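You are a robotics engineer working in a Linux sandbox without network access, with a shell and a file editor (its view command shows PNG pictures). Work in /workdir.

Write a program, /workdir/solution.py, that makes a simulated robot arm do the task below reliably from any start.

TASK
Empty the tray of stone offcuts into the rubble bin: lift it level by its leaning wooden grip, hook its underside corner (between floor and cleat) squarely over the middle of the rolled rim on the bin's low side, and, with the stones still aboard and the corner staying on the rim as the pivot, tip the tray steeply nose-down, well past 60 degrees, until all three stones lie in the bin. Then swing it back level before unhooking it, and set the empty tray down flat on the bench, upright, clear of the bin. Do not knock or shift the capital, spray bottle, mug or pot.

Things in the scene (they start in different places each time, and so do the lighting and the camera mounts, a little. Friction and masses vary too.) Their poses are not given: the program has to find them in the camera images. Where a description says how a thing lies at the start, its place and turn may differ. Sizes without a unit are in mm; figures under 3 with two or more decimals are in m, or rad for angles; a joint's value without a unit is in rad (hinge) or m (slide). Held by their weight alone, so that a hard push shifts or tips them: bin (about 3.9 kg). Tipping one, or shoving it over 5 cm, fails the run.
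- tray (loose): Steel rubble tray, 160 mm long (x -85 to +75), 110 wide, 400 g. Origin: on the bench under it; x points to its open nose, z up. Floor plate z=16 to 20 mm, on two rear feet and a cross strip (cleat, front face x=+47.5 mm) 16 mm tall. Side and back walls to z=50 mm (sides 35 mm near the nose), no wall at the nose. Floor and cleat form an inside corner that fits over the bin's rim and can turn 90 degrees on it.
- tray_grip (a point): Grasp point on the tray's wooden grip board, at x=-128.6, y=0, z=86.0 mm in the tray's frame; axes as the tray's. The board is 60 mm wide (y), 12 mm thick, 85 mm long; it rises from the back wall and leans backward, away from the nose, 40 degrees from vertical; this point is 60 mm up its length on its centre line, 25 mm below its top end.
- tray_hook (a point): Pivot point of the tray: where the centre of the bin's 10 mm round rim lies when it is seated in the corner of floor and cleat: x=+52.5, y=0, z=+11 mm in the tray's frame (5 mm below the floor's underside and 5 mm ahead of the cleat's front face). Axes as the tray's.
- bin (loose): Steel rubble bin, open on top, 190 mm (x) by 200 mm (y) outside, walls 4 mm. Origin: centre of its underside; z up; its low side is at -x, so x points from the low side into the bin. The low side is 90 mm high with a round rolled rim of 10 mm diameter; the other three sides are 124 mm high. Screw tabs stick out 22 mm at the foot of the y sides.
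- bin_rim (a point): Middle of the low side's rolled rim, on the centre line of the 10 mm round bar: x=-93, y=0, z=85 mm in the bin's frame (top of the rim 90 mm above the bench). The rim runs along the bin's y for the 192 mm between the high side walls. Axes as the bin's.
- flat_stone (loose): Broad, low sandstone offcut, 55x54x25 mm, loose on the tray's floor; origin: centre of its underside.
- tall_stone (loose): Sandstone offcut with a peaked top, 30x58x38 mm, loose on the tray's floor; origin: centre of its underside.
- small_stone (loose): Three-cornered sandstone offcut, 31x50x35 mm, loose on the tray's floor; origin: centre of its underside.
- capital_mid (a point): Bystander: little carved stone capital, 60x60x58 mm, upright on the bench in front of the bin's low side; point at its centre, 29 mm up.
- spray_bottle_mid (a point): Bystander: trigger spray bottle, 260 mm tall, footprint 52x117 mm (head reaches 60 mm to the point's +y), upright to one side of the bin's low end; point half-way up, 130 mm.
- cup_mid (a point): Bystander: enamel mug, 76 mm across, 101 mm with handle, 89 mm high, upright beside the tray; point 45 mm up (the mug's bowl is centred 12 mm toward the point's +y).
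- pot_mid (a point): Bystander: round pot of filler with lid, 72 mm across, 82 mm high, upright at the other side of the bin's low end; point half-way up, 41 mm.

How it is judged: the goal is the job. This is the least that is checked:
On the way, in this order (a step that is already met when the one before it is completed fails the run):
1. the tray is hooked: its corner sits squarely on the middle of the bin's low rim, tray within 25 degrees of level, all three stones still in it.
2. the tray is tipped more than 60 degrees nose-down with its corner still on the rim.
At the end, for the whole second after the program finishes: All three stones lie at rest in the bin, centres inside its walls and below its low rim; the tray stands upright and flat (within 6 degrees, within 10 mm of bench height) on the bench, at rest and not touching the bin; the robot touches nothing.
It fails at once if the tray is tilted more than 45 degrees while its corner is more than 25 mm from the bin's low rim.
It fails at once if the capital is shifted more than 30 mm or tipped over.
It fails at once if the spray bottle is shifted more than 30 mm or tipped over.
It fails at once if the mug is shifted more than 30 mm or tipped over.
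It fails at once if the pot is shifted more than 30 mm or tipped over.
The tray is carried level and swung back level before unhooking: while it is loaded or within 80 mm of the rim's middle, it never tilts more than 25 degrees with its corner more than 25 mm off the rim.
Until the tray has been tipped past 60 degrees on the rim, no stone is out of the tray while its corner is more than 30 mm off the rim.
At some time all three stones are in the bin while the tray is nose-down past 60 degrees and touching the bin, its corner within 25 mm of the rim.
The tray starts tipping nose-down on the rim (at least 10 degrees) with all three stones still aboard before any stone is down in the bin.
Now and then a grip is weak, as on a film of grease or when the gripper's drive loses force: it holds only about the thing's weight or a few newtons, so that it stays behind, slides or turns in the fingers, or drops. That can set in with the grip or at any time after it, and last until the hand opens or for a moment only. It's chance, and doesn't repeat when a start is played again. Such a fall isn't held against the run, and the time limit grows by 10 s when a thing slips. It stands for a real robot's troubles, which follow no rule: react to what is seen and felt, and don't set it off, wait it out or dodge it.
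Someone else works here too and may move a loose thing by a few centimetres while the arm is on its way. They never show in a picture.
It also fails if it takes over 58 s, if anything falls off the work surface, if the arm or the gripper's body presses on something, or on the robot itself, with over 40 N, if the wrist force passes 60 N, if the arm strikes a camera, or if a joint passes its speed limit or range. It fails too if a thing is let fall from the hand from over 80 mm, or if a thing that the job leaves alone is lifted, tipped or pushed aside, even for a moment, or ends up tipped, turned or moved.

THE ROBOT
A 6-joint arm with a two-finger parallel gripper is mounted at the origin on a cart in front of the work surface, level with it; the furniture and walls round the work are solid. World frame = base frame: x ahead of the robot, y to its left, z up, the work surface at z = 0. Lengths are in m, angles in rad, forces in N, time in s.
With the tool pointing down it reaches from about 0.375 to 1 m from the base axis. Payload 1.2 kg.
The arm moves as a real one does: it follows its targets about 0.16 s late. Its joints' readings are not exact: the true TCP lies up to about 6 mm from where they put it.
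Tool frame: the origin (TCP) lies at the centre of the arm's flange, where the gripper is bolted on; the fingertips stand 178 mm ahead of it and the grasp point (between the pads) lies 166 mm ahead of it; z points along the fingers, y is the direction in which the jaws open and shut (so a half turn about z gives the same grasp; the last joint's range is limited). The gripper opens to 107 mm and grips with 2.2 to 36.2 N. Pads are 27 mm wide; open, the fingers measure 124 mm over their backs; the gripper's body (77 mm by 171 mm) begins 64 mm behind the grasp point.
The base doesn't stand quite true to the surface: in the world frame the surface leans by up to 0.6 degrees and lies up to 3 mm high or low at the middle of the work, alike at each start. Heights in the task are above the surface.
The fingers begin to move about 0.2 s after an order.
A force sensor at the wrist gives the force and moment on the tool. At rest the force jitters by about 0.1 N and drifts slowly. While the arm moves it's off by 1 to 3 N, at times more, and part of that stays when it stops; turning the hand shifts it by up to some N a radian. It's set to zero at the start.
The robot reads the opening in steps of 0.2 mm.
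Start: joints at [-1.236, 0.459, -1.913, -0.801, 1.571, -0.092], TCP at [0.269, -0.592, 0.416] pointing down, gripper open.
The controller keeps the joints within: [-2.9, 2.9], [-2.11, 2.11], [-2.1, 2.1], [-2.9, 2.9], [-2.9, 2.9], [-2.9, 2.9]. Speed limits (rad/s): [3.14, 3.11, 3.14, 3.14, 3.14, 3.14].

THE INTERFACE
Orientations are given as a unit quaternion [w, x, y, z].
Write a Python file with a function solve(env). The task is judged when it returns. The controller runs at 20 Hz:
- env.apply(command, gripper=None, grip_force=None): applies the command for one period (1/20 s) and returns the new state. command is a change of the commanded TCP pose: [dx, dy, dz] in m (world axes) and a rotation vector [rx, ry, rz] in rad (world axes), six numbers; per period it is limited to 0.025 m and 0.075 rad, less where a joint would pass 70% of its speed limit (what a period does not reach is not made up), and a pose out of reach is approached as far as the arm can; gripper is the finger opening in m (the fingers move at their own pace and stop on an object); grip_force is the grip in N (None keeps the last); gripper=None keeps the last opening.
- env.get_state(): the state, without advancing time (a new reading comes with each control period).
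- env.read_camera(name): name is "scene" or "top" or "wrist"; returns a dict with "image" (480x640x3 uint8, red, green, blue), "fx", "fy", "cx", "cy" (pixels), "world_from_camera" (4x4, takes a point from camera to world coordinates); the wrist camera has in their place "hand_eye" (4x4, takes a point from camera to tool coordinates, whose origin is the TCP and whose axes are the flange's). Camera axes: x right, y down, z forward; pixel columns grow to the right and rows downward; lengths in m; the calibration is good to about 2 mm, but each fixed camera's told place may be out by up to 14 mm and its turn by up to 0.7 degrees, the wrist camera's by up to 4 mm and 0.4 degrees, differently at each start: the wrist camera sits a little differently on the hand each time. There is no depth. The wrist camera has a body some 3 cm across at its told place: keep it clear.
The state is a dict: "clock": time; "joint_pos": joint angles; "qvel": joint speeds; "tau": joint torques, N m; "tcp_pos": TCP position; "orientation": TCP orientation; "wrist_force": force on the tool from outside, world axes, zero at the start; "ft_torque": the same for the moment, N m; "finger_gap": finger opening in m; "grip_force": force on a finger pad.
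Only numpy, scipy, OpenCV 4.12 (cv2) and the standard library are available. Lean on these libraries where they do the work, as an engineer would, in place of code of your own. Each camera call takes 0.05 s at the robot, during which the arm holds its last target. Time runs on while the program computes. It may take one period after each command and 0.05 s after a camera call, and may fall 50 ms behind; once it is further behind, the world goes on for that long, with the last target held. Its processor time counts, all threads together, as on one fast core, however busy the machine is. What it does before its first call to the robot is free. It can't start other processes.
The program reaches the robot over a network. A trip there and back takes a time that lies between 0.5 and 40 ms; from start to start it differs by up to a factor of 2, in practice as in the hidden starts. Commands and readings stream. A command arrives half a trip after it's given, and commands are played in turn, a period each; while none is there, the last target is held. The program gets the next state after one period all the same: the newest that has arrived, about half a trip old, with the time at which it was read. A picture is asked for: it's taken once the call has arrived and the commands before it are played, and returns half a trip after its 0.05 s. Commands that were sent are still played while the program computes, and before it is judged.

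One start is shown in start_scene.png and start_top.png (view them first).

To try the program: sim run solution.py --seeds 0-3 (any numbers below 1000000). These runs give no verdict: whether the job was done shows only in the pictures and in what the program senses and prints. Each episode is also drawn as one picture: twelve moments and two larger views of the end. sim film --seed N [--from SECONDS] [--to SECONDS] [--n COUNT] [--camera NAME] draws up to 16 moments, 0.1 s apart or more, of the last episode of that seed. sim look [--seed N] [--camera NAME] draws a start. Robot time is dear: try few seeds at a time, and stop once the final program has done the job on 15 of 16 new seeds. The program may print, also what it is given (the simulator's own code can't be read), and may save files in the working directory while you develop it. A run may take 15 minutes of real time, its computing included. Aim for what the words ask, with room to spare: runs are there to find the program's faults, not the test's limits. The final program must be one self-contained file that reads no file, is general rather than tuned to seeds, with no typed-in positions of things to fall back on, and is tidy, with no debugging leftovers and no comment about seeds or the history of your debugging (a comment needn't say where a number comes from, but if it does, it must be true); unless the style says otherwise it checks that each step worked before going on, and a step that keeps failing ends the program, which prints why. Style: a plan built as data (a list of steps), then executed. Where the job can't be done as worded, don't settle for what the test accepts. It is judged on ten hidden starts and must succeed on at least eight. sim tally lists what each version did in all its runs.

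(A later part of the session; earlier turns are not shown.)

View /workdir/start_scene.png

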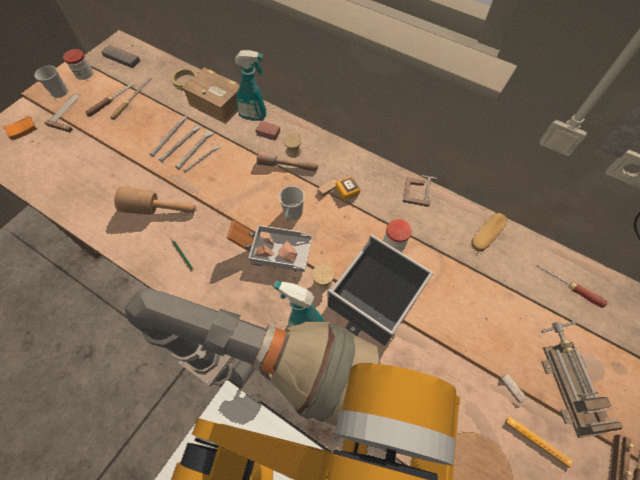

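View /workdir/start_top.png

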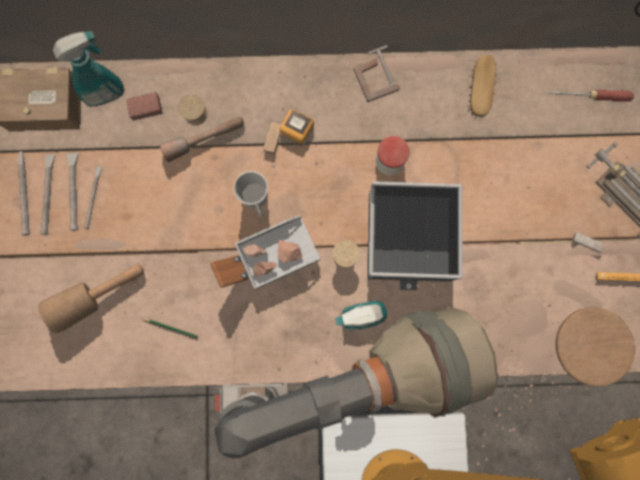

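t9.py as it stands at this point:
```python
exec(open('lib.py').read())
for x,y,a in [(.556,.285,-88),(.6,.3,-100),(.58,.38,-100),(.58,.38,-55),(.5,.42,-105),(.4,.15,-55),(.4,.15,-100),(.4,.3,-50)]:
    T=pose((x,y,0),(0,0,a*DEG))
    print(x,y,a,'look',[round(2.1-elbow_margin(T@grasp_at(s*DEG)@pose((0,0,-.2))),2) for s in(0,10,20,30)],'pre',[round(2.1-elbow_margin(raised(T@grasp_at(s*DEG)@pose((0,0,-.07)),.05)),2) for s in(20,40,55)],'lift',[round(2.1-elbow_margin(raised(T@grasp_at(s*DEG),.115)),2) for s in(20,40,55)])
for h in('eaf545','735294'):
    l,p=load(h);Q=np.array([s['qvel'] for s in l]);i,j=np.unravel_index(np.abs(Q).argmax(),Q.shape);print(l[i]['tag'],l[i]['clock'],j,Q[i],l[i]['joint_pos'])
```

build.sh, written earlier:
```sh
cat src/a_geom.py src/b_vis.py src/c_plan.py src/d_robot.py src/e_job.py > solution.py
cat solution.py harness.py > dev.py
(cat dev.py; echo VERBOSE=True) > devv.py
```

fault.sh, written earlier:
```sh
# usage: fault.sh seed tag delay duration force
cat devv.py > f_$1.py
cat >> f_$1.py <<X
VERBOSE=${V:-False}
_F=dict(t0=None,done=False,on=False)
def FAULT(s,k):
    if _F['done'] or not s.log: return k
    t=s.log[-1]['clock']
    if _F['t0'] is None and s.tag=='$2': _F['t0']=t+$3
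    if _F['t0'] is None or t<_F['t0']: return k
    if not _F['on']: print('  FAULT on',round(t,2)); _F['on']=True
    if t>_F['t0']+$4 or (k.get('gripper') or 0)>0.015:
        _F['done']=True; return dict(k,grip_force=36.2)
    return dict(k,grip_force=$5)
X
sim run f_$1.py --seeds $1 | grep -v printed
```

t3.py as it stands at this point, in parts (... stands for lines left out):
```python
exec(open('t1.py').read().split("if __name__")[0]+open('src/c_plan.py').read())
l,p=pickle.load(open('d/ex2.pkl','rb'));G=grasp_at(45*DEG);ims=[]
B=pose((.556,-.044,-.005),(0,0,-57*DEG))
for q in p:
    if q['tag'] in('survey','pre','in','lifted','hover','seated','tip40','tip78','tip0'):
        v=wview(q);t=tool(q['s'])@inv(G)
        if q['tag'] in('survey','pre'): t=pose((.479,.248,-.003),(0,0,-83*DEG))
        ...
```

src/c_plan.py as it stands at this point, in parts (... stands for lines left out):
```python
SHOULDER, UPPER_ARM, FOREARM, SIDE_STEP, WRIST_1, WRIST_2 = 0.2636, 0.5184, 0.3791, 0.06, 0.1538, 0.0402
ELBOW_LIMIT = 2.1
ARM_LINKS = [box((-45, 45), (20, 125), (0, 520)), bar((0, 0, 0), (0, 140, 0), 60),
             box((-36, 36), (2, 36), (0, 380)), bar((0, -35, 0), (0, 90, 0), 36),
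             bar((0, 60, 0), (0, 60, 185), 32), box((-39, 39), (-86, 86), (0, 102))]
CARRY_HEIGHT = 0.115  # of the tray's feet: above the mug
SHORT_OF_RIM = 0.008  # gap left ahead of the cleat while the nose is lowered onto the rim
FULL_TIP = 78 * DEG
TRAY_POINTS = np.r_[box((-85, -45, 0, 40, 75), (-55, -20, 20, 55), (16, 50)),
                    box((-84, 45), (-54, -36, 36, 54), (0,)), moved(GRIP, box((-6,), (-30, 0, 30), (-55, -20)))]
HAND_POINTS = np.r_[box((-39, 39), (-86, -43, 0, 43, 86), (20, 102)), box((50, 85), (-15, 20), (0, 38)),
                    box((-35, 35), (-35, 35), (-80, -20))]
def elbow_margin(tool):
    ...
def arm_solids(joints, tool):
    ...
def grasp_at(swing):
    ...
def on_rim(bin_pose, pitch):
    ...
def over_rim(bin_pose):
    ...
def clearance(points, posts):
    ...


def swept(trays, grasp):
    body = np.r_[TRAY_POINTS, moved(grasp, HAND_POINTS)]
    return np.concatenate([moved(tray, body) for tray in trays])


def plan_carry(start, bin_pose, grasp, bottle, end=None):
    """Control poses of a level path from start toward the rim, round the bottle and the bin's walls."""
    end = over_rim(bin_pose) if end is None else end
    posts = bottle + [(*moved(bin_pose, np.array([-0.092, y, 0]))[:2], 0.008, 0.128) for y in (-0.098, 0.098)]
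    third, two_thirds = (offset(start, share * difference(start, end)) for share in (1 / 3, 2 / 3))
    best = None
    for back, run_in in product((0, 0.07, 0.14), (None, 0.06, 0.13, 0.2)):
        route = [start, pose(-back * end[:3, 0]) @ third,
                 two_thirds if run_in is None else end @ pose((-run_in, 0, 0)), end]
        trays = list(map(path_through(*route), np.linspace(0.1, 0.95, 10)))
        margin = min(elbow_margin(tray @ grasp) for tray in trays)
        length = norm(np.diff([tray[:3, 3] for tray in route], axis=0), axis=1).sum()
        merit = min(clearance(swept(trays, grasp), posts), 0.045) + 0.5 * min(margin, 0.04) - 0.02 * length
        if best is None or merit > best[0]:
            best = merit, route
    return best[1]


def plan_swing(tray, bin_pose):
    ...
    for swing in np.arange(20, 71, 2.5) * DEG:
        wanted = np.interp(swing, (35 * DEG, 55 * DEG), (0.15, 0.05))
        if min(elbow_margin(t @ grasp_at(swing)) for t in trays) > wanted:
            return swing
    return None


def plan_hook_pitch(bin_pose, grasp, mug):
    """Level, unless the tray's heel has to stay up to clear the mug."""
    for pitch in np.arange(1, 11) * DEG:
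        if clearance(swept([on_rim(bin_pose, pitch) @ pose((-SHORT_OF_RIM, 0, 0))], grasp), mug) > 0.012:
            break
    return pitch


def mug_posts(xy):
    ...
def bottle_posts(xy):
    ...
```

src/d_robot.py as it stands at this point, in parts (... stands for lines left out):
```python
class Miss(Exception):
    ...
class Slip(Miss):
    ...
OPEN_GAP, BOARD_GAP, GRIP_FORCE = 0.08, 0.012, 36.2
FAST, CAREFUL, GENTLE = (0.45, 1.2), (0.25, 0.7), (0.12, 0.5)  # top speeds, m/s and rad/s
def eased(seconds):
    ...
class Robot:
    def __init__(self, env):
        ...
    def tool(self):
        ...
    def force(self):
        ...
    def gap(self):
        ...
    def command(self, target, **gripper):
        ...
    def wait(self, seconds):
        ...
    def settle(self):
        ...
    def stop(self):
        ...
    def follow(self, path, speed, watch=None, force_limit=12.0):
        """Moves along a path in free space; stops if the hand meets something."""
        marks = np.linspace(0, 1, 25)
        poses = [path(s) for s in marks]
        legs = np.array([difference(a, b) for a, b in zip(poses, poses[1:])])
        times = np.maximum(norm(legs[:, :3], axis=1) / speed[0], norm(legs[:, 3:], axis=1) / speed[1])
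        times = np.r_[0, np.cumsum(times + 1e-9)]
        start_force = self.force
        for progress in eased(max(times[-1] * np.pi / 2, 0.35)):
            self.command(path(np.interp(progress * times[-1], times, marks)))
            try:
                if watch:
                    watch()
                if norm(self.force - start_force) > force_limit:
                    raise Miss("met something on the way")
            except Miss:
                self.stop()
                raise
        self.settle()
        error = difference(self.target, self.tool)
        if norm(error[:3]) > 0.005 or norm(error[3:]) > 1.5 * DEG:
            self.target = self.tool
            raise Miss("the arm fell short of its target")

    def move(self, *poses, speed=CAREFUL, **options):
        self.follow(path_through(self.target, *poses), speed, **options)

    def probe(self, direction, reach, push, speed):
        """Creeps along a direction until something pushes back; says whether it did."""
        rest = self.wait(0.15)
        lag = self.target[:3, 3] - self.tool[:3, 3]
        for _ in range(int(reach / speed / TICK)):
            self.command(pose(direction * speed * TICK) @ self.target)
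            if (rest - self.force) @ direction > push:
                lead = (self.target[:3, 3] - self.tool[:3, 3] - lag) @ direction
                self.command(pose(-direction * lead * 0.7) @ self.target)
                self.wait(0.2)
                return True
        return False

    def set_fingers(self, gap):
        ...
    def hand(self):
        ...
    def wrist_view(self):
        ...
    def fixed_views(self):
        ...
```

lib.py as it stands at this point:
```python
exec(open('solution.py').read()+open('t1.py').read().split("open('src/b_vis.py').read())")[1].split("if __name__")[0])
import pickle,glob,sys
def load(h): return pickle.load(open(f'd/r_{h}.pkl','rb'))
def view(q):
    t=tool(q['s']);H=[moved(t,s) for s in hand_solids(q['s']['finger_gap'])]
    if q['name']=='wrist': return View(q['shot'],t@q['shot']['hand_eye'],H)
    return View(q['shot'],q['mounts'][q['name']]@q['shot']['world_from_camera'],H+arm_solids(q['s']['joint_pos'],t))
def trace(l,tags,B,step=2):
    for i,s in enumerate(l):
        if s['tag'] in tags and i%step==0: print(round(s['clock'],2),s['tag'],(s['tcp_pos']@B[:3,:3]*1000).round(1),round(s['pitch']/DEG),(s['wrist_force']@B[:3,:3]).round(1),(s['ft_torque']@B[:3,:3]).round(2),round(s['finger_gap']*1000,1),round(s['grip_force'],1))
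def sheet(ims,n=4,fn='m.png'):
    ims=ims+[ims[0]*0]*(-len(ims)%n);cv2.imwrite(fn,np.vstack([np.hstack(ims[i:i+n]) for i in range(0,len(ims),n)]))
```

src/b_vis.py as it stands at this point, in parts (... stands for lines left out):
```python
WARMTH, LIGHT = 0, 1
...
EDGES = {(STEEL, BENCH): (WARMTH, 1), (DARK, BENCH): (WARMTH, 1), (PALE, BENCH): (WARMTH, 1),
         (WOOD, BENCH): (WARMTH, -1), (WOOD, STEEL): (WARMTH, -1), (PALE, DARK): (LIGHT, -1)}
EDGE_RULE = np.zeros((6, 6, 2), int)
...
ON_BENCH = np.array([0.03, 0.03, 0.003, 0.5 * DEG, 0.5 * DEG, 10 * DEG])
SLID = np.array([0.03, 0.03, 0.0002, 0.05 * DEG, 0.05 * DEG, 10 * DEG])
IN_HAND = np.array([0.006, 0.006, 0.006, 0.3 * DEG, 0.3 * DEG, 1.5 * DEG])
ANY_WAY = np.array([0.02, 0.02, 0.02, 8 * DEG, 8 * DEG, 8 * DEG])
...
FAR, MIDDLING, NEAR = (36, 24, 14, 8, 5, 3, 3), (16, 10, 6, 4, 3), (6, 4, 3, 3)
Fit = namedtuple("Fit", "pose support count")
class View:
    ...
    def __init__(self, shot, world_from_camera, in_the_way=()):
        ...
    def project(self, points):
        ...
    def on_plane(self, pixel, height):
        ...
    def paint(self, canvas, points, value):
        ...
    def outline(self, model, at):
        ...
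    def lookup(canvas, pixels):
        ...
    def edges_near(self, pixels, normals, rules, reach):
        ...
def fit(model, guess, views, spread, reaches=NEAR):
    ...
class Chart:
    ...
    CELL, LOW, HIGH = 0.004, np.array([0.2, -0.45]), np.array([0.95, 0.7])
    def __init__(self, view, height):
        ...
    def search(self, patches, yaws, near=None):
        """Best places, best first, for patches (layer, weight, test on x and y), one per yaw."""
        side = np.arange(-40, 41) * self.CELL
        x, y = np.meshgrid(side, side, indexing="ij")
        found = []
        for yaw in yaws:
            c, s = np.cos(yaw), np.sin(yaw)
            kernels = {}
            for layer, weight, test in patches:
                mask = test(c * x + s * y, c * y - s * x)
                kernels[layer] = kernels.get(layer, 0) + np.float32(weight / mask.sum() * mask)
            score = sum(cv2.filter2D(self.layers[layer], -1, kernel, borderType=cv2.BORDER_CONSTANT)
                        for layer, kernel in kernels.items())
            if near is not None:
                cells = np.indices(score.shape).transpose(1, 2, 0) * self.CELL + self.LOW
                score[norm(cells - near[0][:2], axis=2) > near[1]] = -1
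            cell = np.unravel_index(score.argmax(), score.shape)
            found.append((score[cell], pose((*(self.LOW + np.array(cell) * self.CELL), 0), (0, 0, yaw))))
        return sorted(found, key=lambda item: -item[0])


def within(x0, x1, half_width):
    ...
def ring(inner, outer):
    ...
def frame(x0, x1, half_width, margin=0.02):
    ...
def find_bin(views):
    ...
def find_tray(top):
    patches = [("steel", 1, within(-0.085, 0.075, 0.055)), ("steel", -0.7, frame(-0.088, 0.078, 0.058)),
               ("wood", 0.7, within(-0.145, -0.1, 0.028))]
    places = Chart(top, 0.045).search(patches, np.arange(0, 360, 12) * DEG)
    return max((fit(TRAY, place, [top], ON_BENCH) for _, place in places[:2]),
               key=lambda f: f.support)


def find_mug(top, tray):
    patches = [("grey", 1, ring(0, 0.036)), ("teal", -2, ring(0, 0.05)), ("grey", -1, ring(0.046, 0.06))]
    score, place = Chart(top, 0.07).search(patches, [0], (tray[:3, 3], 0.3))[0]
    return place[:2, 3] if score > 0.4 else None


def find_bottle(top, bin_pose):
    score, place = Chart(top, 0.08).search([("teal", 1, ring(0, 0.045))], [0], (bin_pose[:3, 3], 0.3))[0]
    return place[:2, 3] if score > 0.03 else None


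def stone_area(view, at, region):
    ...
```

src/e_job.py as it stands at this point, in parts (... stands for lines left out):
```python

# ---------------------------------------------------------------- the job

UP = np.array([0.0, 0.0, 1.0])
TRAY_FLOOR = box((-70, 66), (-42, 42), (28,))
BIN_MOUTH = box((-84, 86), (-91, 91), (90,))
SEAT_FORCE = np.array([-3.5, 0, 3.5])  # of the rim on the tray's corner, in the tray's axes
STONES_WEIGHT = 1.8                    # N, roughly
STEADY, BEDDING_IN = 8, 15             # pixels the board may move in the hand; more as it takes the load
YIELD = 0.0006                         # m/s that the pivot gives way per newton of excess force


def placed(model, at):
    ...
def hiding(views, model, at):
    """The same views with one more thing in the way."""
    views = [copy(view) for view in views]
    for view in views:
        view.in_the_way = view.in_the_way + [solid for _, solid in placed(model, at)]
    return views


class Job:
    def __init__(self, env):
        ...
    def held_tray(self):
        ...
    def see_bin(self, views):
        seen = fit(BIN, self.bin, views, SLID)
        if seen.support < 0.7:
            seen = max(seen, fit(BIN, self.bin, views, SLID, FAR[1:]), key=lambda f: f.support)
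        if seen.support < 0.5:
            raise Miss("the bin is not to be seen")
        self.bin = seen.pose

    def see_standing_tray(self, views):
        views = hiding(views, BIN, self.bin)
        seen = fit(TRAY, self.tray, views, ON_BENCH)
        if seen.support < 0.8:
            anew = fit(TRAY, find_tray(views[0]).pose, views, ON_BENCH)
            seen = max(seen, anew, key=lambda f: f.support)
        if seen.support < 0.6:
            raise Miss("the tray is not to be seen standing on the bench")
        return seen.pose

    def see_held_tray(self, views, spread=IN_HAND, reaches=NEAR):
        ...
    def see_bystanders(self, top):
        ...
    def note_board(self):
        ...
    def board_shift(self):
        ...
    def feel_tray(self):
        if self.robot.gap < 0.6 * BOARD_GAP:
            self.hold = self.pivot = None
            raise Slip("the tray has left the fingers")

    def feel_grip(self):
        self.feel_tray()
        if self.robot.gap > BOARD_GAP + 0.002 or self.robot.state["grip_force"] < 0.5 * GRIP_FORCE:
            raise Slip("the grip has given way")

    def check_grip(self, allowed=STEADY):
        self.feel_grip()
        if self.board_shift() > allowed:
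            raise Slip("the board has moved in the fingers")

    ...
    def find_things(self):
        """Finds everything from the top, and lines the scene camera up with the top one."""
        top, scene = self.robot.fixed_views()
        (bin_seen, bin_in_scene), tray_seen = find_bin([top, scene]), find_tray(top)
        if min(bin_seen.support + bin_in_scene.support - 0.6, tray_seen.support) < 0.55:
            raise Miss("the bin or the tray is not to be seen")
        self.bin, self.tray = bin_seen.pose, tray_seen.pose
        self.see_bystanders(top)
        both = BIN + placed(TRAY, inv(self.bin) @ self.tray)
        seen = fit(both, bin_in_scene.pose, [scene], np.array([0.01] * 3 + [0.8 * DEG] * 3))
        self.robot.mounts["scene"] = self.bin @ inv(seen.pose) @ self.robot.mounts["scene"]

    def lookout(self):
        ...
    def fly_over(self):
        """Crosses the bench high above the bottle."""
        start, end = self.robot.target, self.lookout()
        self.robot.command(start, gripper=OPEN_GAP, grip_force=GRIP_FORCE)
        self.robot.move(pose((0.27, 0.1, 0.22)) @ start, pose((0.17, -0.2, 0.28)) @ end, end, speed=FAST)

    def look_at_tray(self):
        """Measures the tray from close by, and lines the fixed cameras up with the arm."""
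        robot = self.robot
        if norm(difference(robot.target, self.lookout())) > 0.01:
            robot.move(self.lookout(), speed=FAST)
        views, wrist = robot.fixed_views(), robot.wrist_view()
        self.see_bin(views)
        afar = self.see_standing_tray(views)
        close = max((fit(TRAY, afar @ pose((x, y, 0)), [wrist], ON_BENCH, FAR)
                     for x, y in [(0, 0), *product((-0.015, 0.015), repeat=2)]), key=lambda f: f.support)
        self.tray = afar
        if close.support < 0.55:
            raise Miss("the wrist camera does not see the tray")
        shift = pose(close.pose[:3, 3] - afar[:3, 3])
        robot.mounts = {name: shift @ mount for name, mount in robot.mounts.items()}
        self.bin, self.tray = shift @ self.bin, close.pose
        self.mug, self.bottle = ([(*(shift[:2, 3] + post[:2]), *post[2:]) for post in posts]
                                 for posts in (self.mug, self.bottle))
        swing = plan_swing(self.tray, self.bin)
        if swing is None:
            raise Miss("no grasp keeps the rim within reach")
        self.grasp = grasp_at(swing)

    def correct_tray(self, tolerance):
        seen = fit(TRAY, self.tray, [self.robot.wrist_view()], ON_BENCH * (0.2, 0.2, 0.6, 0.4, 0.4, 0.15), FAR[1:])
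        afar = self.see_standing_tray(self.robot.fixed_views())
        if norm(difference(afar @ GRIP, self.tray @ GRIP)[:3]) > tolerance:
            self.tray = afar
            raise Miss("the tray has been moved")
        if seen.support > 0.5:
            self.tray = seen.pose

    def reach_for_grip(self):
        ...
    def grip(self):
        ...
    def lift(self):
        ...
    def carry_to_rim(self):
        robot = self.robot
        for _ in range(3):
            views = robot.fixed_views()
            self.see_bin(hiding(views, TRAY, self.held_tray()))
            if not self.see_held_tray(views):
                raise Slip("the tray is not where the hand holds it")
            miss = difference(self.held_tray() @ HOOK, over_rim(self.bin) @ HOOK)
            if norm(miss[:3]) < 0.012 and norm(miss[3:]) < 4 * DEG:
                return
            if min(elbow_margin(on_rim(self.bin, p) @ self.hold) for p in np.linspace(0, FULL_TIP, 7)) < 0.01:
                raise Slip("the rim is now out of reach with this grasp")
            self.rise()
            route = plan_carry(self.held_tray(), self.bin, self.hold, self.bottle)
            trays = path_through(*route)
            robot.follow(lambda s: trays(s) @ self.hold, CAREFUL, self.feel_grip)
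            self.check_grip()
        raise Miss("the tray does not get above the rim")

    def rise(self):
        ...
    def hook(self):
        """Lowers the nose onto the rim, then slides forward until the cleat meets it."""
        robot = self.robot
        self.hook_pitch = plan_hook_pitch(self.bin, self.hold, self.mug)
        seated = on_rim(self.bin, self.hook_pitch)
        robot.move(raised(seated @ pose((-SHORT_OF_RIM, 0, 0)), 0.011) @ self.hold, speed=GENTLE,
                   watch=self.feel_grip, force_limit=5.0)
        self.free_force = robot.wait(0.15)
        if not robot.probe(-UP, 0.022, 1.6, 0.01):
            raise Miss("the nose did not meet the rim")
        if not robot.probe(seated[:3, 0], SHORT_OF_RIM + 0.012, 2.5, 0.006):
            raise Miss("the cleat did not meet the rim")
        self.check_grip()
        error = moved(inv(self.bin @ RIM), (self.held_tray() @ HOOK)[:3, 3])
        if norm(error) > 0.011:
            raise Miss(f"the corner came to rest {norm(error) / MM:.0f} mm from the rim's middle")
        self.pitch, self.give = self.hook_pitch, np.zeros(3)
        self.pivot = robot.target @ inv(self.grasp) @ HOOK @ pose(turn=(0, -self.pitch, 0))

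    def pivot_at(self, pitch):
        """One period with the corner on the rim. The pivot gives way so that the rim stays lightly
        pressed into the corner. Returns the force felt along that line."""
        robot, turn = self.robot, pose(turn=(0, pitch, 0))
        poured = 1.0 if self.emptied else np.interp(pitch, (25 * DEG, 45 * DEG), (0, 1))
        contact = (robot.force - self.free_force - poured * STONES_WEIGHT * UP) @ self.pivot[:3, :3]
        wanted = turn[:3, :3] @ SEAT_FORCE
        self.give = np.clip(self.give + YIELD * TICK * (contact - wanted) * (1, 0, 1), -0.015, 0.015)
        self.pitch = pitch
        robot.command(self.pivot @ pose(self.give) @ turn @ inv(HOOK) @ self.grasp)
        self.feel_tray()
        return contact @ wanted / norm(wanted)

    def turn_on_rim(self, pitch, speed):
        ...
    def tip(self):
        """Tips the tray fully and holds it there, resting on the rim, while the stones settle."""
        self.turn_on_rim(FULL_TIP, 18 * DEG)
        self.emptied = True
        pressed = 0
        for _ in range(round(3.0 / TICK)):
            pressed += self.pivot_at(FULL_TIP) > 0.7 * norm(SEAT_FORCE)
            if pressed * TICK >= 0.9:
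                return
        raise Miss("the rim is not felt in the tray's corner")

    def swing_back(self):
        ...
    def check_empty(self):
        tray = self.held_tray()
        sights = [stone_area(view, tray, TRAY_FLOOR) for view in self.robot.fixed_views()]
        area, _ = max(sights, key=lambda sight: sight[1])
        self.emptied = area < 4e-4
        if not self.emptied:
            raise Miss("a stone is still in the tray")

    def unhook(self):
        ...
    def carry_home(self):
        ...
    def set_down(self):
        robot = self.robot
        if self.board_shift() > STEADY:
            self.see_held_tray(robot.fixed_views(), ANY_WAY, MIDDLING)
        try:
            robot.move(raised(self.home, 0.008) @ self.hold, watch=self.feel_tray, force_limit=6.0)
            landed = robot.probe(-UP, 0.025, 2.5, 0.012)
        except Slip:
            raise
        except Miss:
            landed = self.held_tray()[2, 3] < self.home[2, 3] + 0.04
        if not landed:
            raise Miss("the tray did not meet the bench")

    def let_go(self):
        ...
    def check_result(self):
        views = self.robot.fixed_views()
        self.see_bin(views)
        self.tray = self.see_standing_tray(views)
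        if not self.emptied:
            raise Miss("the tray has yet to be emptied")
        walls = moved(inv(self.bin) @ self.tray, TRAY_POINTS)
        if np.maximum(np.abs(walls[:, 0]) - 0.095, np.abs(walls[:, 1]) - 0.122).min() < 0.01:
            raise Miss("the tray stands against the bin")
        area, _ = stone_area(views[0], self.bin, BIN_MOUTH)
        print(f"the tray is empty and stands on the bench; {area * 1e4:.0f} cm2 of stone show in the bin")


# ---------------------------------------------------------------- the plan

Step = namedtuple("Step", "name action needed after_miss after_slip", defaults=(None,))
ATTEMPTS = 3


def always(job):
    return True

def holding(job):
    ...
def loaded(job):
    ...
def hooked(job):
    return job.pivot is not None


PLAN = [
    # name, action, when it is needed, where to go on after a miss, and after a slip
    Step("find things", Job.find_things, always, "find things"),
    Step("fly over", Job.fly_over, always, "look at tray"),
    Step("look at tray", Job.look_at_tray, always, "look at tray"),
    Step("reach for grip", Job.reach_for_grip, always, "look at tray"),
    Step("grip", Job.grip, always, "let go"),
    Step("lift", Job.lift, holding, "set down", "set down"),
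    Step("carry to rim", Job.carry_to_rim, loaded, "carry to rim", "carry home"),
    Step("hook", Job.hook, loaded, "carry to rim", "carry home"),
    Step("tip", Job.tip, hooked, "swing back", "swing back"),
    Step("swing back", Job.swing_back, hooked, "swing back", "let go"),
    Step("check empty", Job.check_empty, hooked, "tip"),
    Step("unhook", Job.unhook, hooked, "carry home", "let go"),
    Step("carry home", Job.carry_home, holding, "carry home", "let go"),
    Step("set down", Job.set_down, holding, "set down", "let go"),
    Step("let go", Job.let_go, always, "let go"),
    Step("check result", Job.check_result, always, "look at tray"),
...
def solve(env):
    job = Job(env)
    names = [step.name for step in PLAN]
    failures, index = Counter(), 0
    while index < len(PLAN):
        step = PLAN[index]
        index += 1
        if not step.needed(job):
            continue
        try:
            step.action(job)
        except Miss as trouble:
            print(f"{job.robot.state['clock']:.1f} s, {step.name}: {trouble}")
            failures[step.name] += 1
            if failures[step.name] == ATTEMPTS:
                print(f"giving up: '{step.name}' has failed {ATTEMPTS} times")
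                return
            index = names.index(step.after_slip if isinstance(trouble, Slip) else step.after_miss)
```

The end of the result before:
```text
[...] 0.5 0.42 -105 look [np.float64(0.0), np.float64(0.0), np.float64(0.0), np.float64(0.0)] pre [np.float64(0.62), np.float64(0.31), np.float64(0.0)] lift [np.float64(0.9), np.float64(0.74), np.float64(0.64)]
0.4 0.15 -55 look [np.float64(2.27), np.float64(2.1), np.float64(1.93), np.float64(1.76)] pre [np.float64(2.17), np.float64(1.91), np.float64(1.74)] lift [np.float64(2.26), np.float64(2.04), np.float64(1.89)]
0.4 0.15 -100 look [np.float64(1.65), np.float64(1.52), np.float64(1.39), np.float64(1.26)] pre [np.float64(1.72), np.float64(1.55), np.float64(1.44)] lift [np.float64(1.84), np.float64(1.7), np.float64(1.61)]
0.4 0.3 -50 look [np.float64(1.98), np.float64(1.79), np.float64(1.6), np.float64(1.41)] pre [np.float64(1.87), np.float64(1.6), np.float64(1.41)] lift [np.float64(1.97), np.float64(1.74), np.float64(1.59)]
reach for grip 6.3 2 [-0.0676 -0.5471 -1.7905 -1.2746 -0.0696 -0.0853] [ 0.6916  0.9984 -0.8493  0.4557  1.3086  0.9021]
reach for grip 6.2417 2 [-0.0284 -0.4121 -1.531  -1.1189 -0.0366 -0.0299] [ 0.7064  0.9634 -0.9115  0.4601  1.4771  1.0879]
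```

```bash
cd /workdir; python3 - <<'E'
def rep(a,b):
    global s
    assert a in s,a
    s=s.replace(a,b)
s=open('src/c_plan.py').read()
rep('''def plan_hook_pitch''','''def plan_lookout(tray):
    """Tool pose from which the wrist camera sees the whole tray, with the elbow comfortably bent."""
    behind = grasp_at(15 * DEG) @ pose((0, 0, -0.2))
    options = {turn: tray @ pose(turn=(0, 0, turn)) @ behind for turn in np.arange(-20, 41, 10) * DEG}
    return options[min(options, key=lambda turn: abs(elbow_margin(options[turn]) - 0.65) + 0.5 * abs(turn))]


def up_the_board(tray, distance):
    return pose((tray @ GRIP)[:3, 2] * distance) @ tray


def plan_hook_pitch''')
open('src/c_plan.py','w').write(s)
s=open('src/d_robot.py').read()
rep('''            try:
                if watch:
                    watch()
                if norm(self.force - start_force) > force_limit:
                    raise Miss("met something on the way")
            except Miss:
                self.stop()
                raise
''','''            if watch:
                watch()
            if norm(self.force - start_force) > force_limit:
                self.stop()
                raise Miss("met something on the way")
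''')
rep('''        for _ in range(int(reach / speed / TICK)):
            self.command(pose(direction * speed * TICK) @ self.target)
''','''        for _ in range(int(reach / speed / TICK)):
            self.command(pose(direction * speed * TICK) @ self.target)
            watch()
''')
rep("def probe(self, direction, reach, push, speed):","def probe(self, direction, reach, push, speed, watch):")
open('src/d_robot.py','w').write(s)
s=open('src/b_vis.py').read()
rep('''def find_mug(top, tray):''','''def find_mug(top, near):''')
rep("(tray[:3, 3], 0.3))[0]","near)[0]")
rep("def find_bottle(top, bin_pose):","def find_bottle(top, near):")
rep("(bin_pose[:3, 3], 0.3))[0]","near)[0]")
rep('''one per yaw."""''','''one per yaw.
        near = (point, radius) narrows the search."""''')
open('src/b_vis.py','w').write(s)
E
cat > src/e_job.py <<'E'

# ---------------------------------------------------------------- the job

UP = np.array([0.0, 0.0, 1.0])
TRAY_FLOOR = box((-74, 66), (-44, 44), (28,))
BIN_MOUTH = box((-84, 86), (-91, 91), (90,))
SEAT_FORCE = np.array([-3.5, 0, 3.5])  # N, of the rim on the tray's corner, in the tray's axes
YIELD = 0.0006                         # m/s that the pivot gives way per newton of excess force
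STONES_WEIGHT = 1.8                    # N, roughly
STEADY, BEDDING_IN = 8, 15             # pixels the board may move in the hand; more as it takes the load


def placed(model, at):
    return [(material, moved(at, solid)) for material, solid in model]


def hiding(views, model, at):
    """The same views with one more thing in the way."""
    views = [copy(view) for view in views]
    for view in views:
        view.in_the_way = view.in_the_way + [solid for _, solid in placed(model, at)]
    return views


def best(*fits):
    return max(fits, key=lambda f: f.support)


class Job:
    def __init__(self, env):
        self.robot = Robot(env)
        self.bin = self.tray = None  # poses; the tray's as last seen standing
        self.tray_from_afar = None   # the same as the fixed cameras saw it
        self.home = None             # where the tray is to be set down
        self.mug, self.bottle = [], []
        self.full_load = None        # area of the three stones in each fixed view
        self.grasp = None            # tool in the tray's frame, as planned
        self.hold = None             # the same as the fixed cameras see it; None with an empty hand
        self.board_patch = None      # the board's foot in the wrist picture while the grip was sound
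        self.needs_regrip = False    # the grip has weakened with the tray on the rim
        self.pivot = None            # where the corner was seated; None while it is off the rim
        self.give = np.zeros(3)      # how far the pivot has given way since
        self.pitch = self.hook_pitch = 0.0
        self.free_force = None       # wrist force with the loaded tray hanging free
        self.emptied = False

    # -- seeing and feeling

    def held_tray(self):
        return self.robot.target @ inv(self.hold)

    def see_bin(self, views):
        seen = fit(BIN, self.bin, views, SLID)
        if seen.support < 0.8:
            seen = best(seen, fit(BIN, self.bin, views, SLID, MIDDLING), fit(BIN, self.bin, views, SLID, FAR))
        if seen.support < 0.5:
            raise Miss("the bin is not to be seen")
        self.bin = seen.pose

    def see_standing_tray(self, views):
        views = hiding(views, BIN, self.bin)
        seen = fit(TRAY, self.tray, views, ON_BENCH)
        if seen.support < 0.85:
            anew = raised(find_tray(views[0]).pose, self.bin[2, 3])
            seen = best(seen, *(fit(TRAY, guess, views, ON_BENCH, MIDDLING) for guess in (self.tray, anew)))
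        if seen.support < 0.75:
            seen = best(seen, fit(TRAY, seen.pose, views, ANY_WAY, MIDDLING))
        if seen.support < 0.6:
            raise Miss("the tray is not to be seen standing on the bench")
        return seen.pose

    def see_held_tray(self, views):
        tool = self.robot.tool
        seen = fit(TRAY, tool @ inv(self.hold), hiding(views, BIN, self.bin), IN_HAND, MIDDLING[1:])
        if seen.support < 0.5:
            raise Slip("the tray is not where the hand holds it")
        self.hold = inv(seen.pose) @ tool

    def see_load(self, views, tray):
        """Share of the full load that shows in the tray, from the camera with the clearer view."""
        sights = [stone_area(view, tray, TRAY_FLOOR) for view in views]
        clearer = np.argmax([in_sight for _, in_sight in sights])
        area, in_sight = sights[clearer]
        return area / max(in_sight, 0.3) / self.full_load[clearer]

    def stands_well(self, tray):
        """Flat on the bench and clear of the bin."""
        x, y, _ = np.abs(moved(inv(self.bin) @ tray, TRAY_POINTS)).T
        return (tilt_of(tray) < 4 * DEG and abs(tray[2, 3] - self.bin[2, 3]) < 0.009
                and np.maximum(x - 0.098, y - 0.122).min() > 0.008)

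    def note_board(self):
        wrist = self.robot.wrist_view()
        foot = wrist.project(moved(self.robot.tool @ inv(self.grasp) @ GRIP, np.array([[0, 0.03, -0.052]])))[0]
        u, v = corner = np.maximum(foot - (40, 35), 0).astype(int)
        self.board_patch = wrist.warmth[v:v + 80, u:u + 80].copy(), corner

    def board_shift(self):
        """Pixels that the board has moved in the wrist picture since it was noted."""
        patch, corner = self.board_patch
        match = cv2.matchTemplate(self.robot.wrist_view().warmth, patch, cv2.TM_CCOEFF_NORMED)
        _, likeness, _, place = cv2.minMaxLoc(match)
        return norm(place - corner) if likeness > 0.6 else np.inf

    def grip_is_firm(self):
        return abs(self.robot.gap - BOARD_GAP) < 0.002 and self.robot.state["grip_force"] > 0.5 * GRIP_FORCE

    def feel_tray(self):
        if self.robot.gap < 0.6 * BOARD_GAP:
            self.hold = self.pivot = None
            raise Slip("the tray has left the fingers")

    def feel_grip(self):
        self.feel_tray()
        if not self.grip_is_firm():
            raise Slip("the grip has given way")

    def check_grip(self, allowed=STEADY):
        self.feel_grip()
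        if self.board_shift() > allowed:
            raise Slip("the board has moved in the fingers")

    # -- steps: finding and taking the tray

    def find_things(self):
        """Finds everything from the top, and lines the scene camera up with the top one."""
        top, scene = self.robot.fixed_views()
        (bin_seen, bin_in_scene), tray_seen = find_bin([top, scene]), find_tray(top)
        if bin_seen.support + bin_in_scene.support < 1.1 or tray_seen.support < 0.55:
            raise Miss("the bin or the tray is not to be seen")
        self.bin, self.tray = bin_seen.pose, tray_seen.pose
        self.mug = mug_posts(find_mug(top, (self.tray[:2, 3], 0.3)))
        self.bottle = bottle_posts(find_bottle(top, (self.bin[:2, 3], 0.3)))
        both = BIN + placed(TRAY, inv(self.bin) @ self.tray)
        seen = fit(both, bin_in_scene.pose, [scene], np.array([0.01] * 3 + [0.8 * DEG] * 3))
        self.robot.mounts["scene"] = self.bin @ inv(seen.pose) @ self.robot.mounts["scene"]
        self.full_load = [stone_area(top, self.tray, TRAY_FLOOR)[0],
                          stone_area(scene, seen.pose @ inv(self.bin) @ self.tray, TRAY_FLOOR)[0]]
        if min(self.full_load) < 1e-3:
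            raise Miss("no stones are to be seen in the tray")

    def fly_over(self):
        """Crosses the bench high above the bottle."""
        start, end = self.robot.target, plan_lookout(self.tray)
        self.robot.command(start, gripper=OPEN_GAP, grip_force=GRIP_FORCE)
        self.robot.move(pose((0.27, 0.1, 0.22)) @ start, pose((0.17, -0.2, 0.28)) @ end, end, speed=FAST)

    def look_at_tray(self):
        """Measures the tray from close by, lines the fixed cameras up with the arm and picks a grasp."""
        robot, lookout = self.robot, plan_lookout(self.tray)
        if norm(difference(robot.target, lookout)) > 0.01:
            robot.move(raised(robot.target, 0.06), lookout, speed=FAST)
        views, wrist = robot.fixed_views(), robot.wrist_view()
        self.see_bin(views)
        self.tray = afar = self.see_standing_tray(views)
        close = best(*(fit(TRAY, afar @ pose((x, y, 0)), [wrist], ON_BENCH, FAR)
                       for x, y in [(0, 0), *product((-0.015, 0.015), repeat=2)]))
        shift = pose(close.pose[:3, 3] - afar[:3, 3])
        if close.support < 0.55 or norm(shift[:3, 3]) > 0.04:
            raise Miss("the wrist camera does not see the tray where the fixed ones do")
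        robot.mounts = {name: shift @ mount for name, mount in robot.mounts.items()}
        self.bin, self.tray_from_afar, self.tray = shift @ self.bin, shift @ afar, close.pose
        views[0].from_world = views[0].from_world @ inv(shift)
        if self.mug:
            self.mug = mug_posts(find_mug(views[0], (self.mug[0], 0.07))) or self.mug
        if self.bottle:
            self.bottle = bottle_posts(find_bottle(views[0], (self.bottle[0], 0.07))) or self.bottle
        swing = plan_swing(self.tray, self.bin)
        if swing is None:
            raise Miss("no grasp keeps the rim within reach")
        self.grasp = grasp_at(swing)

    def check_tray_in_place(self):
        afar = self.see_standing_tray(self.robot.fixed_views())
        if norm(difference(afar @ GRIP, self.tray_from_afar @ GRIP)[:3]) > 0.007:
            self.tray = afar
            raise Miss("the tray has been moved")

    def reach_for_grip(self):
        robot, standoff = self.robot, up_the_board(self.tray, 0.07) @ self.grasp
        robot.move(raised(standoff, 0.05), standoff, speed=(FAST[0] * 0.7, FAST[1]))
        self.check_tray_in_place()
        try:
            robot.move(self.tray @ self.grasp, speed=GENTLE, force_limit=5.0)
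            self.check_tray_in_place()
        except Miss:
            robot.move(standoff, force_limit=30.0)
            raise
        seen = fit(TRAY, self.tray, [robot.wrist_view()], CLOSE_UP, FAR[1:])
        if seen.support > 0.6 and 0.003 < norm(difference(robot.target, seen.pose @ self.grasp)[:3]) < 0.012:
            self.tray = seen.pose
            robot.move(self.tray @ self.grasp, speed=GENTLE)

    def grip(self):
        self.robot.set_fingers(0.0)
        if not self.grip_is_firm():
            raise Miss("the fingers have no firm grip on the board")
        self.note_board()
        self.hold = self.grasp
        if self.home is None or self.stands_well(self.tray):
            self.home = self.held_tray()

    def lift(self):
        """Lifts the tray just clear, makes sure that it has come along, then goes up to carrying height."""
        robot, start = self.robot, self.robot.target
        robot.move(raised(start, 0.02), speed=GENTLE, watch=self.feel_grip, force_limit=20.0)
        self.check_grip(BEDDING_IN)
        self.note_board()
        self.rise(self.feel_grip)
        self.check_grip()

    def rise(self, watch):
        below = self.home[2, 3] + CARRY_HEIGHT - self.held_tray()[2, 3]
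        if below > 0.01:
            self.robot.move(raised(self.robot.target, below), watch=watch, force_limit=25.0)

    # -- steps: at the bin

    def carry_to_rim(self):
        """Carries the tray until one pair of pictures shows it above the rim's middle."""
        robot = self.robot
        for _ in range(4):
            views = robot.fixed_views()
            self.see_bin(hiding(views, TRAY, self.held_tray()))
            self.see_held_tray(views)
            miss = difference(self.held_tray() @ HOOK, over_rim(self.bin) @ HOOK)
            if norm(miss[:3]) < 0.012 and norm(miss[3:]) < 4 * DEG:
                return
            if min(elbow_margin(on_rim(self.bin, p) @ self.hold) for p in np.linspace(0, FULL_TIP, 7)) < 0.01:
                raise Slip("the rim is out of reach with this grasp")
            self.rise(self.feel_grip)
            route = [self.held_tray(), over_rim(self.bin)]
            if norm(miss[:2]) > 0.05:
                route = plan_carry(*route, self.bin, self.hold, self.bottle)
            self.carry(route, self.feel_grip)
            self.check_grip()
        raise Miss("the tray does not get above the rim")

    def carry(self, route, watch):
        trays = path_through(*route)
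        self.robot.follow(lambda s: trays(s) @ self.hold, CAREFUL, watch)

    def hook(self):
        """Lowers the nose onto the rim, then slides forward until the cleat meets it."""
        robot = self.robot
        self.hook_pitch = plan_hook_pitch(self.bin, self.hold, self.mug)
        seated = on_rim(self.bin, self.hook_pitch)
        try:
            robot.move(raised(seated @ pose((-SHORT_OF_RIM, 0, 0)), 0.011) @ self.hold, speed=GENTLE,
                       watch=self.feel_grip, force_limit=5.0)
            self.free_force = robot.wait(0.15)
            if not robot.probe(-UP, 0.022, 1.6, 0.01, self.feel_grip):
                raise Miss("the nose did not meet the rim")
            if not robot.probe(seated[:3, 0], SHORT_OF_RIM + 0.012, 2.5, 0.006, self.feel_grip):
                raise Miss("the cleat did not meet the rim")
            self.check_grip()
        except Slip:
            self.needs_regrip = True
            raise
        error = norm(moved(inv(self.bin @ RIM), (self.held_tray() @ HOOK)[:3, 3]))
        if error > 0.011:
            raise Miss(f"the corner came to rest {error / MM:.0f} mm from the rim's middle")
        self.pitch, self.give = self.hook_pitch, np.zeros(3)
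        self.pivot = robot.target @ inv(self.grasp) @ HOOK @ pose(turn=(0, -self.pitch, 0))

    def regrip_on_rim(self):
        """Takes a fresh grip while the tray rests on the rim and on the lower finger."""
        robot, pitch = self.robot, self.hook_pitch + 4 * DEG
        if self.pivot is None:
            robot.move(on_rim(self.bin, pitch) @ pose((-0.002, 0, 0)) @ self.hold, speed=GENTLE,
                       watch=self.feel_tray, force_limit=20.0)
        else:
            self.turn_on_rim(pitch, 10 * DEG)
        robot.set_fingers(BOARD_GAP + 0.016)
        robot.set_fingers(0.0)
        self.feel_tray()
        if not self.grip_is_firm():
            raise Miss("the fingers have no firm grip on the board")
        self.needs_regrip = False
        if self.board_shift() > BEDDING_IN:
            self.see_held_tray(robot.fixed_views())
            self.grasp = self.hold
        self.note_board()
        if not self.emptied:
            self.unhook()
            self.note_board()

    def pivot_at(self, pitch):
        """One period with the corner on the rim. The pivot gives way so that the rim stays lightly
        pressed into the corner. Returns the force felt along that line."""
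        robot, turn = self.robot, pose(turn=(0, pitch, 0))
        poured = 1.0 if self.emptied else np.interp(pitch, (25 * DEG, 45 * DEG), (0, 1))
        contact = (robot.force - self.free_force - poured * STONES_WEIGHT * UP) @ self.pivot[:3, :3]
        wanted = turn[:3, :3] @ SEAT_FORCE
        if self.grip_is_firm():
            self.give = np.clip(self.give + YIELD * TICK * (contact - wanted) * (1, 0, 1), -0.015, 0.015)
        self.pitch = pitch
        robot.command(self.pivot @ pose(self.give) @ turn @ inv(HOOK) @ self.grasp)
        self.feel_tray()
        return contact @ wanted / norm(wanted)

    def turn_on_rim(self, pitch, speed):
        for between in self.pitch + (pitch - self.pitch) * eased(abs(pitch - self.pitch) / speed + TICK):
            self.pivot_at(between)

    def tip(self):
        """Tips the tray fully and holds it there, resting on the rim, while the stones settle."""
        self.turn_on_rim(FULL_TIP, 18 * DEG)
        self.emptied = True
        pressed = 0
        for _ in range(round(3.0 / TICK)):
            pressed += self.pivot_at(FULL_TIP) > 0.7 * norm(SEAT_FORCE)
            if pressed * TICK >= 0.9:
                return
        raise Miss("the rim is not felt in the tray's corner")

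    def swing_back(self):
        self.turn_on_rim(self.hook_pitch, 22 * DEG)
        for _ in range(6):
            self.pivot_at(self.hook_pitch)

    def check_empty(self):
        self.emptied = self.see_load(self.robot.fixed_views(), self.held_tray()) < 0.12
        if not self.emptied:
            raise Miss("a stone is still in the tray")

    def check_grip_on_rim(self):
        try:
            self.check_grip(BEDDING_IN)
        except Slip:
            self.needs_regrip = True
            raise

    def unhook(self):
        self.pivot = None
        clear = raised(self.held_tray(), 0.015) @ pose((-SHORT_OF_RIM, 0, 0))
        self.robot.move(clear @ self.hold, over_rim(self.bin) @ self.hold, speed=GENTLE,
                        watch=self.feel_tray, force_limit=25.0)

    # -- steps: putting the tray down

    def carry_home(self):
        if norm(difference(self.held_tray(), self.home)[:2]) > 0.02:
            self.rise(self.feel_tray)
            route = plan_carry(raised(self.home, CARRY_HEIGHT), self.held_tray(), self.bin, self.hold, self.bottle)
            self.carry(route[::-1], self.feel_tray)

    def set_down(self):
        """Lowers the tray until the bench carries it. One that has slipped hangs low and lands early."""
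        robot = self.robot
        steady = self.grip_is_firm() and self.board_shift() < BEDDING_IN
        try:
            robot.move(raised(self.home, 0.008) @ self.hold, speed=CAREFUL if steady else GENTLE,
                       watch=self.feel_tray, force_limit=9.0)
        except Miss:
            if self.hold is None or self.held_tray()[2, 3] > self.home[2, 3] + (0.02 if steady else 0.06):
                raise
            return
        landed = robot.probe(-UP, 0.02 if steady else 0.009, 2.5, 0.012, self.feel_tray)
        if steady and not landed:
            raise Miss("the tray did not meet the bench")

    def let_go(self):
        robot = self.robot
        if self.hold is not None:
            self.tray = self.home
        self.hold, self.pivot, self.needs_regrip = None, None, False
        robot.set_fingers(OPEN_GAP)
        robot.move(up_the_board(robot.target @ inv(self.grasp), 0.085) @ self.grasp, force_limit=25.0)

    def check_result(self):
        views = self.robot.fixed_views()
        self.see_bin(views)
        self.tray = self.see_standing_tray(views)
        load = self.see_load(views, self.tray)
        in_bin = max(stone_area(view, self.bin, BIN_MOUTH)[0] / full for view, full in zip(views, self.full_load))
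        if load > 0.7:
            self.emptied = False
            raise Miss("the tray has yet to be emptied")
        if load > 0.12 or in_bin < 0.45:
            raise Lost("stones have been spilt outside the bin")
        self.emptied = True
        if not self.stands_well(self.tray):
            raise Miss("the tray is not flat on the bench and clear of the bin")
        print("done: the stones are in the bin and the empty tray stands on the bench")


# ---------------------------------------------------------------- the plan

Step = namedtuple("Step", "name action needed after_miss after_slip", defaults=(None,))
ATTEMPTS = 3


def always(job):
    return True


def holding(job):
    return job.hold is not None


def loaded(job):
    return holding(job) and not job.emptied


def hooked(job):
    return job.pivot is not None


def to_be_tipped(job):
    return hooked(job) and not job.emptied


def weak_on_rim(job):
    return holding(job) and job.needs_regrip


PLAN = [
    # name, action, when it is needed, where to go on after a miss, and after a slip
    Step("find things", Job.find_things, always, "find things"),
    Step("fly over", Job.fly_over, always, "look at tray"),
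    Step("look at tray", Job.look_at_tray, always, "look at tray"),
    Step("reach for grip", Job.reach_for_grip, always, "look at tray"),
    Step("grip", Job.grip, always, "let go"),
    Step("lift", Job.lift, holding, "carry home", "carry home"),
    Step("regrip on rim", Job.regrip_on_rim, weak_on_rim, "regrip on rim", "carry home"),
    Step("carry to rim", Job.carry_to_rim, loaded, "carry to rim", "carry home"),
    Step("hook", Job.hook, loaded, "carry to rim", "regrip on rim"),
    Step("tip", Job.tip, to_be_tipped, "swing back", "let go"),
    Step("swing back", Job.swing_back, hooked, "swing back", "let go"),
    Step("check grip", Job.check_grip_on_rim, hooked, "check grip", "regrip on rim"),
    Step("check empty", Job.check_empty, hooked, "tip"),
    Step("unhook", Job.unhook, hooked, "carry home", "let go"),
    Step("carry home", Job.carry_home, holding, "carry home", "let go"),
    Step("set down", Job.set_down, holding, "set down", "let go"),
    Step("let go", Job.let_go, always, "check result"),
    Step("check result", Job.check_result, always, "look at tray"),
]


def solve(env):
    job = Job(env)
    names = [step.name for step in PLAN]
    failures, index = Counter(), 0
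    while index < len(PLAN):
        step = PLAN[index]
        index += 1
        if not step.needed(job):
            continue
        try:
            step.action(job)
        except Miss as trouble:
            print(f"{job.robot.state['clock']:.1f} s, {step.name}: {trouble}")
            failures[step.name] += 1
            if isinstance(trouble, Lost) or failures[step.name] == ATTEMPTS:
                print(f"giving up at '{step.name}': the job is not done")
                return
            job.robot.settle()
            index = names.index(step.after_slip if isinstance(trouble, Slip) else step.after_miss)
E
python3 - <<'E'
def rep(a,b):
    global s
    assert a in s,a
    s=s.replace(a,b)
s=open('src/c_plan.py').read()
rep("def plan_carry(start, bin_pose, grasp, bottle, end=None):","def plan_carry(start, end, bin_pose, grasp, bottle):")
rep("    end = over_rim(bin_pose) if end is None else end\n","")
rep("from start toward the rim, round","from start to end, round")
open('src/c_plan.py','w').write(s)
s=open('src/d_robot.py').read()
rep('''OPEN_GAP, ''','''class Lost(Miss):
    """The job can no longer be done."""


OPEN_GAP, ''')
open('src/d_robot.py','w').write(s)
s=open('src/b_vis.py').read()
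rep("IN_HAND =","CLOSE_UP = np.array([0.005, 0.005, 0.002, 0.2 * DEG, 0.2 * DEG, 1.5 * DEG])\nIN_HAND =")
open('src/b_vis.py','w').write(s)
E
sh build.sh; cat > t9.py <<'E'
exec(open('lib.py').read())
start=tool(load('eaf545')[0][0])
for x,y,a in [(.556,.285,-88),(.6,.3,-100),(.58,.38,-100),(.58,.38,-55),(.5,.42,-105),(.4,.15,-55),(.4,.15,-100),(.4,.3,-50),(.41,.2,-60),(.57,.15,-100),(.57,.15,-55)]:
    T=pose((x,y,0),(0,0,a*DEG));end=plan_lookout(T)
    P=path_through(start,pose((0.27, 0.1, 0.22)) @ start, pose((0.17, -0.2, 0.28)) @ end,end);Ps=[P(u) for u in np.linspace(0,1,40)];e=np.array([2.1-elbow_margin(x) for x in Ps])
    pts=np.concatenate([moved(x,np.r_[HAND_POINTS,box((0,),(-50,50),(178,))]) for x in Ps])
    print(x,y,a,'look',end[:3,3].round(2),e[-1].round(2),'path',e.min().round(2),e.max().round(2),'low z at y<.22',pts[(pts[:,1]<.22)&(pts[:,1]>-.35),2].min().round(2),'pre',np.round([2.1-elbow_margin(up_the_board(T,.085)@grasp_at(s*DEG)) for s in(20,40,55)],2))
E
python3 t9.py
sh fault.sh 16 hook 0.4 99 4 > o1 & sh fault.sh 17 hook 2.8 0.4 4 > o2 & sh fault.sh 18 "carry home" 0.8 99 4 > o3 & sh fault.sh 19 tip 1.5 99 4 > o4; wait; cat o1 o2 o3 o4
```

```text
0.556 0.285 -88 look [0.45 0.63 0.35] 1.4 path 1.4 1.99 low z at y<.22 0.36 pre [1.19 0.94 0.75]
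0.6 0.3 -100 look [0.5  0.65 0.35] 1.23 path 1.23 1.95 low z at y<.22 0.36 pre [0.81 0.48 0.  ]
0.58 0.38 -100 look [0.48 0.73 0.35] 0.98 path 0.98 1.98 low z at y<.22 0.36 pre [0.54 0.   0.  ]
0.58 0.38 -55 look [0.4  0.7  0.35] 1.35 path 1.35 2.05 low z at y<.22 0.36 pre [1.39 1.07 0.81]
0.5 0.42 -105 look [0.44 0.78 0.35] 0.86 path 0.86 2.01 low z at y<.22 0.36 pre [0.67 0.46 0.28]
0.4 0.15 -55 look [0.4  0.51 0.35] 1.74 path 1.73 1.99 low z at y<.22 0.34 pre [2.24 2.03 1.89]
0.4 0.15 -100 look [0.55 0.48 0.35] 1.46 path 1.43 1.91 low z at y<.22 0.33 pre [1.76 1.62 1.54]
0.4 0.3 -50 look [0.3  0.65 0.35] 1.54 path 1.54 2.1 low z at y<.22 0.36 pre [1.94 1.72 1.57]
0.41 0.2 -60 look [0.44 0.56 0.35] 1.53 path 1.53 1.95 low z at y<.22 0.35 pre [2.05 1.84 1.71]
0.57 0.15 -100 look [0.6  0.51 0.35] 1.32 path 1.3 1.91 low z at y<.22 0.34 pre [1.32 1.1  0.95]
0.57 0.15 -55 look [0.57 0.51 0.35] 1.41 path 1.4 1.91 low z at y<.22 0.34 pre [1.99 1.72 1.53]
seed 16: ran (38.93 s, 0.25 s of it while the program computed)
  peaks (forces smoothed over 0.04 s; joint_speed as a share of its limit): {'wrist_N': 10.16, 'joint_speed': 0.28}
      0.0 find things bin [ 561.9 -108.3] -82 tray [522.5 253.3] mug 1 bot 1  stone 31.6/1.00 stone 40.6/1.00
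      13.2 carry to rim hold [ 1.9 -3.2 -0.2] [-0.   0.  -0.9]  shift 0
      FAULT on 13.68
      13.7 hook hp 1 err [-6.2  1.7 31.7]  
    13.7 s, hook: the grip has given way
      16.7 carry to rim hold [ 2.8 -3.9  0.2] [-0.   0.  -1.3]  
      20.9 hook hp 1 err [-2.3  0.8  0.9] Fmin [-4.3 -1.  -0.7] Fmax [0.7 0.7 5.5] end [-4.2  0.2  4.8]  shift 1
      26.2 tip hp 1 err [-4.3  0.6 -1.4] Fmin [-5.4 -2.9  1.9] Fmax [ 3.5  1.6 12.8] end [3.1 0.2 5.8]  
      30.1 check empty   stone 0.0/1.00 stone 0.0/1.00
    done: the stones are in the bin and the empty tray stands on the bench
      37.5 check result bin moved [-0.  0.] 0.0 tray off home [0.2 1.3 0.1]  stone 0.0/1.00 stone 0.0/1.00 stone 39.8/1.00 stone 38.4/1.00
      log f92970 q3min -1.99
seed 16 drawn, picture: /workdir/pics/film_33_16.png
1 run
seed 17: ran (42.73 s, 0.3 s of it while the program computed)
  peaks (forces smoothed over 0.04 s; joint_speed as a share of its limit): {'wrist_N': 7.86, 'joint_speed': 0.29}
      0.0 find things bin [ 588.6 -210.9] -81 tray [479.8 301.8] mug 1 bot 1  stone 29.7/1.00 stone 38.2/1.00
      14.5 carry to rim hold [ 3.8 -4.6  0.8] [ 0.   0.  -0.9]  shift 0
      FAULT on 17.38
      17.4 hook hp 1 err [-7.6  0.7  1.8] Fmin [-0.7 -0.7 -0.5] Fmax [2.1 1.5 3.2] end [-0.7 -0.2  3.2]  
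    17.4 s, hook: the grip has given way
      20.3 carry to rim hold [ 6.  -6.   0.5] [ 0.   0.  -1.2]  
      24.6 hook hp 1 err [-0.2  0.6  2.3] Fmin [-3.9 -1.4 -1.3] Fmax [0.9 0.7 5.2] end [-3.6 -0.6  4.9]  shift 1
      29.9 tip hp 1 err [-2.9  0.5 -1.9] Fmin [-4.6 -2.1  1.7] Fmax [ 5.1  1.8 12.9] end [4.9 1.3 4.9]  
      33.8 check empty   stone 0.0/1.00 stone 0.0/1.00
    done: the stones are in the bin and the empty tray stands on the bench
      41.3 check result bin moved [ 0.  -0.1] 0.1 tray off home [1.1 0.2 0. ]  stone 0.0/1.00 stone 0.0/1.00 stone 42.4/1.00 stone 38.9/1.00
      log be7025 q3min -2.02
seed 17 drawn, picture: /workdir/pics/film_36_17.png
1 run
seed 18: ran (35.6 s, 0.32 s of it while the program computed)
  peaks (forces smoothed over 0.04 s; joint_speed as a share of its limit): {'wrist_N': 7.43, 'joint_speed': 0.26}
      0.0 find things bin [ 617.5 -173.8] -92 tray [455.1 174.7] mug 1 bot 1  stone 32.2/1.00 stone 38.9/1.00
      13.1 carry to rim hold [ 3.3 -4.7  0.3] [ 0.   0.  -0.9]  shift 0
      18.3 hook hp 1 err [ 2.5  0.9 -1.9] Fmin [-3.9 -0.9 -1.3] Fmax [0.5 1.2 4.6] end [-3.8  0.   3.9]  shift 2
      23.6 tip hp 1 err [-1.9  0.7 -6. ] Fmin [-5.1 -3.3  1.5] Fmax [ 3.9  2.4 11.4] end [3.7 1.2 6.2]  
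      27.5 check empty   stone 0.0/1.00 stone 0.0/1.00
      FAULT on 29.38
    done: the stones are in the bin and the empty tray stands on the bench
      34.2 check result bin moved [ 0.3 -0.3] -0.3 tray off home [ -1.5 -14.7  -0.1]  stone 0.0/1.00 stone 0.0/1.00 stone 41.5/1.00 stone 37.1/1.00
      log 51cd1b q3min -1.91
seed 18 drawn, picture: /workdir/pics/film_34_18.png
1 run
seed 19: ran (41.38 s, 0.31 s of it while the program computed)
  peaks (forces smoothed over 0.04 s; joint_speed as a share of its limit): {'wrist_N': 8.44, 'joint_speed': 0.28}
      0.0 find things bin [ 616.4 -121.8] -93 tray [484.  289.1] mug 1 bot 1  stone 24.0/1.00 stone 36.2/1.00
      13.9 carry to rim hold [-0.2 -1.6  0.9] [ 0.   0.  -0.9]  shift 0
      18.6 hook hp 1 err [0.3 0.9 1.1] Fmin [-5.3 -0.8 -1.7] Fmax [1.1 0.8 4. ] end [-5.3  0.3  3.8]  shift 1
      FAULT on 20.08
      26.0 tip hp 1 err [ 0.7  0.5 -0.1] Fmin [-5.6 -2.1  1. ] Fmax [1.6 2.3 6.6] end [-0.4  0.3  3.6]  
    26.0 s, tip: the rim is not felt in the tray's corner
    30.1 s, check grip: the grip has given way
      32.5 check empty   stone 0.0/1.00 stone 0.0/1.00
    done: the stones are in the bin and the empty tray stands on the bench
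      40.0 check result bin moved [ 0.2 -0. ] -0.3 tray off home [-1.7 -2.2  0.1]  stone 0.0/1.00 stone 0.0/1.00 stone 43.8/1.00 stone 39.6/1.00
      log 8829a9 q3min -1.98
seed 19 drawn, picture: /workdir/pics/film_35_19.png
1 run
```

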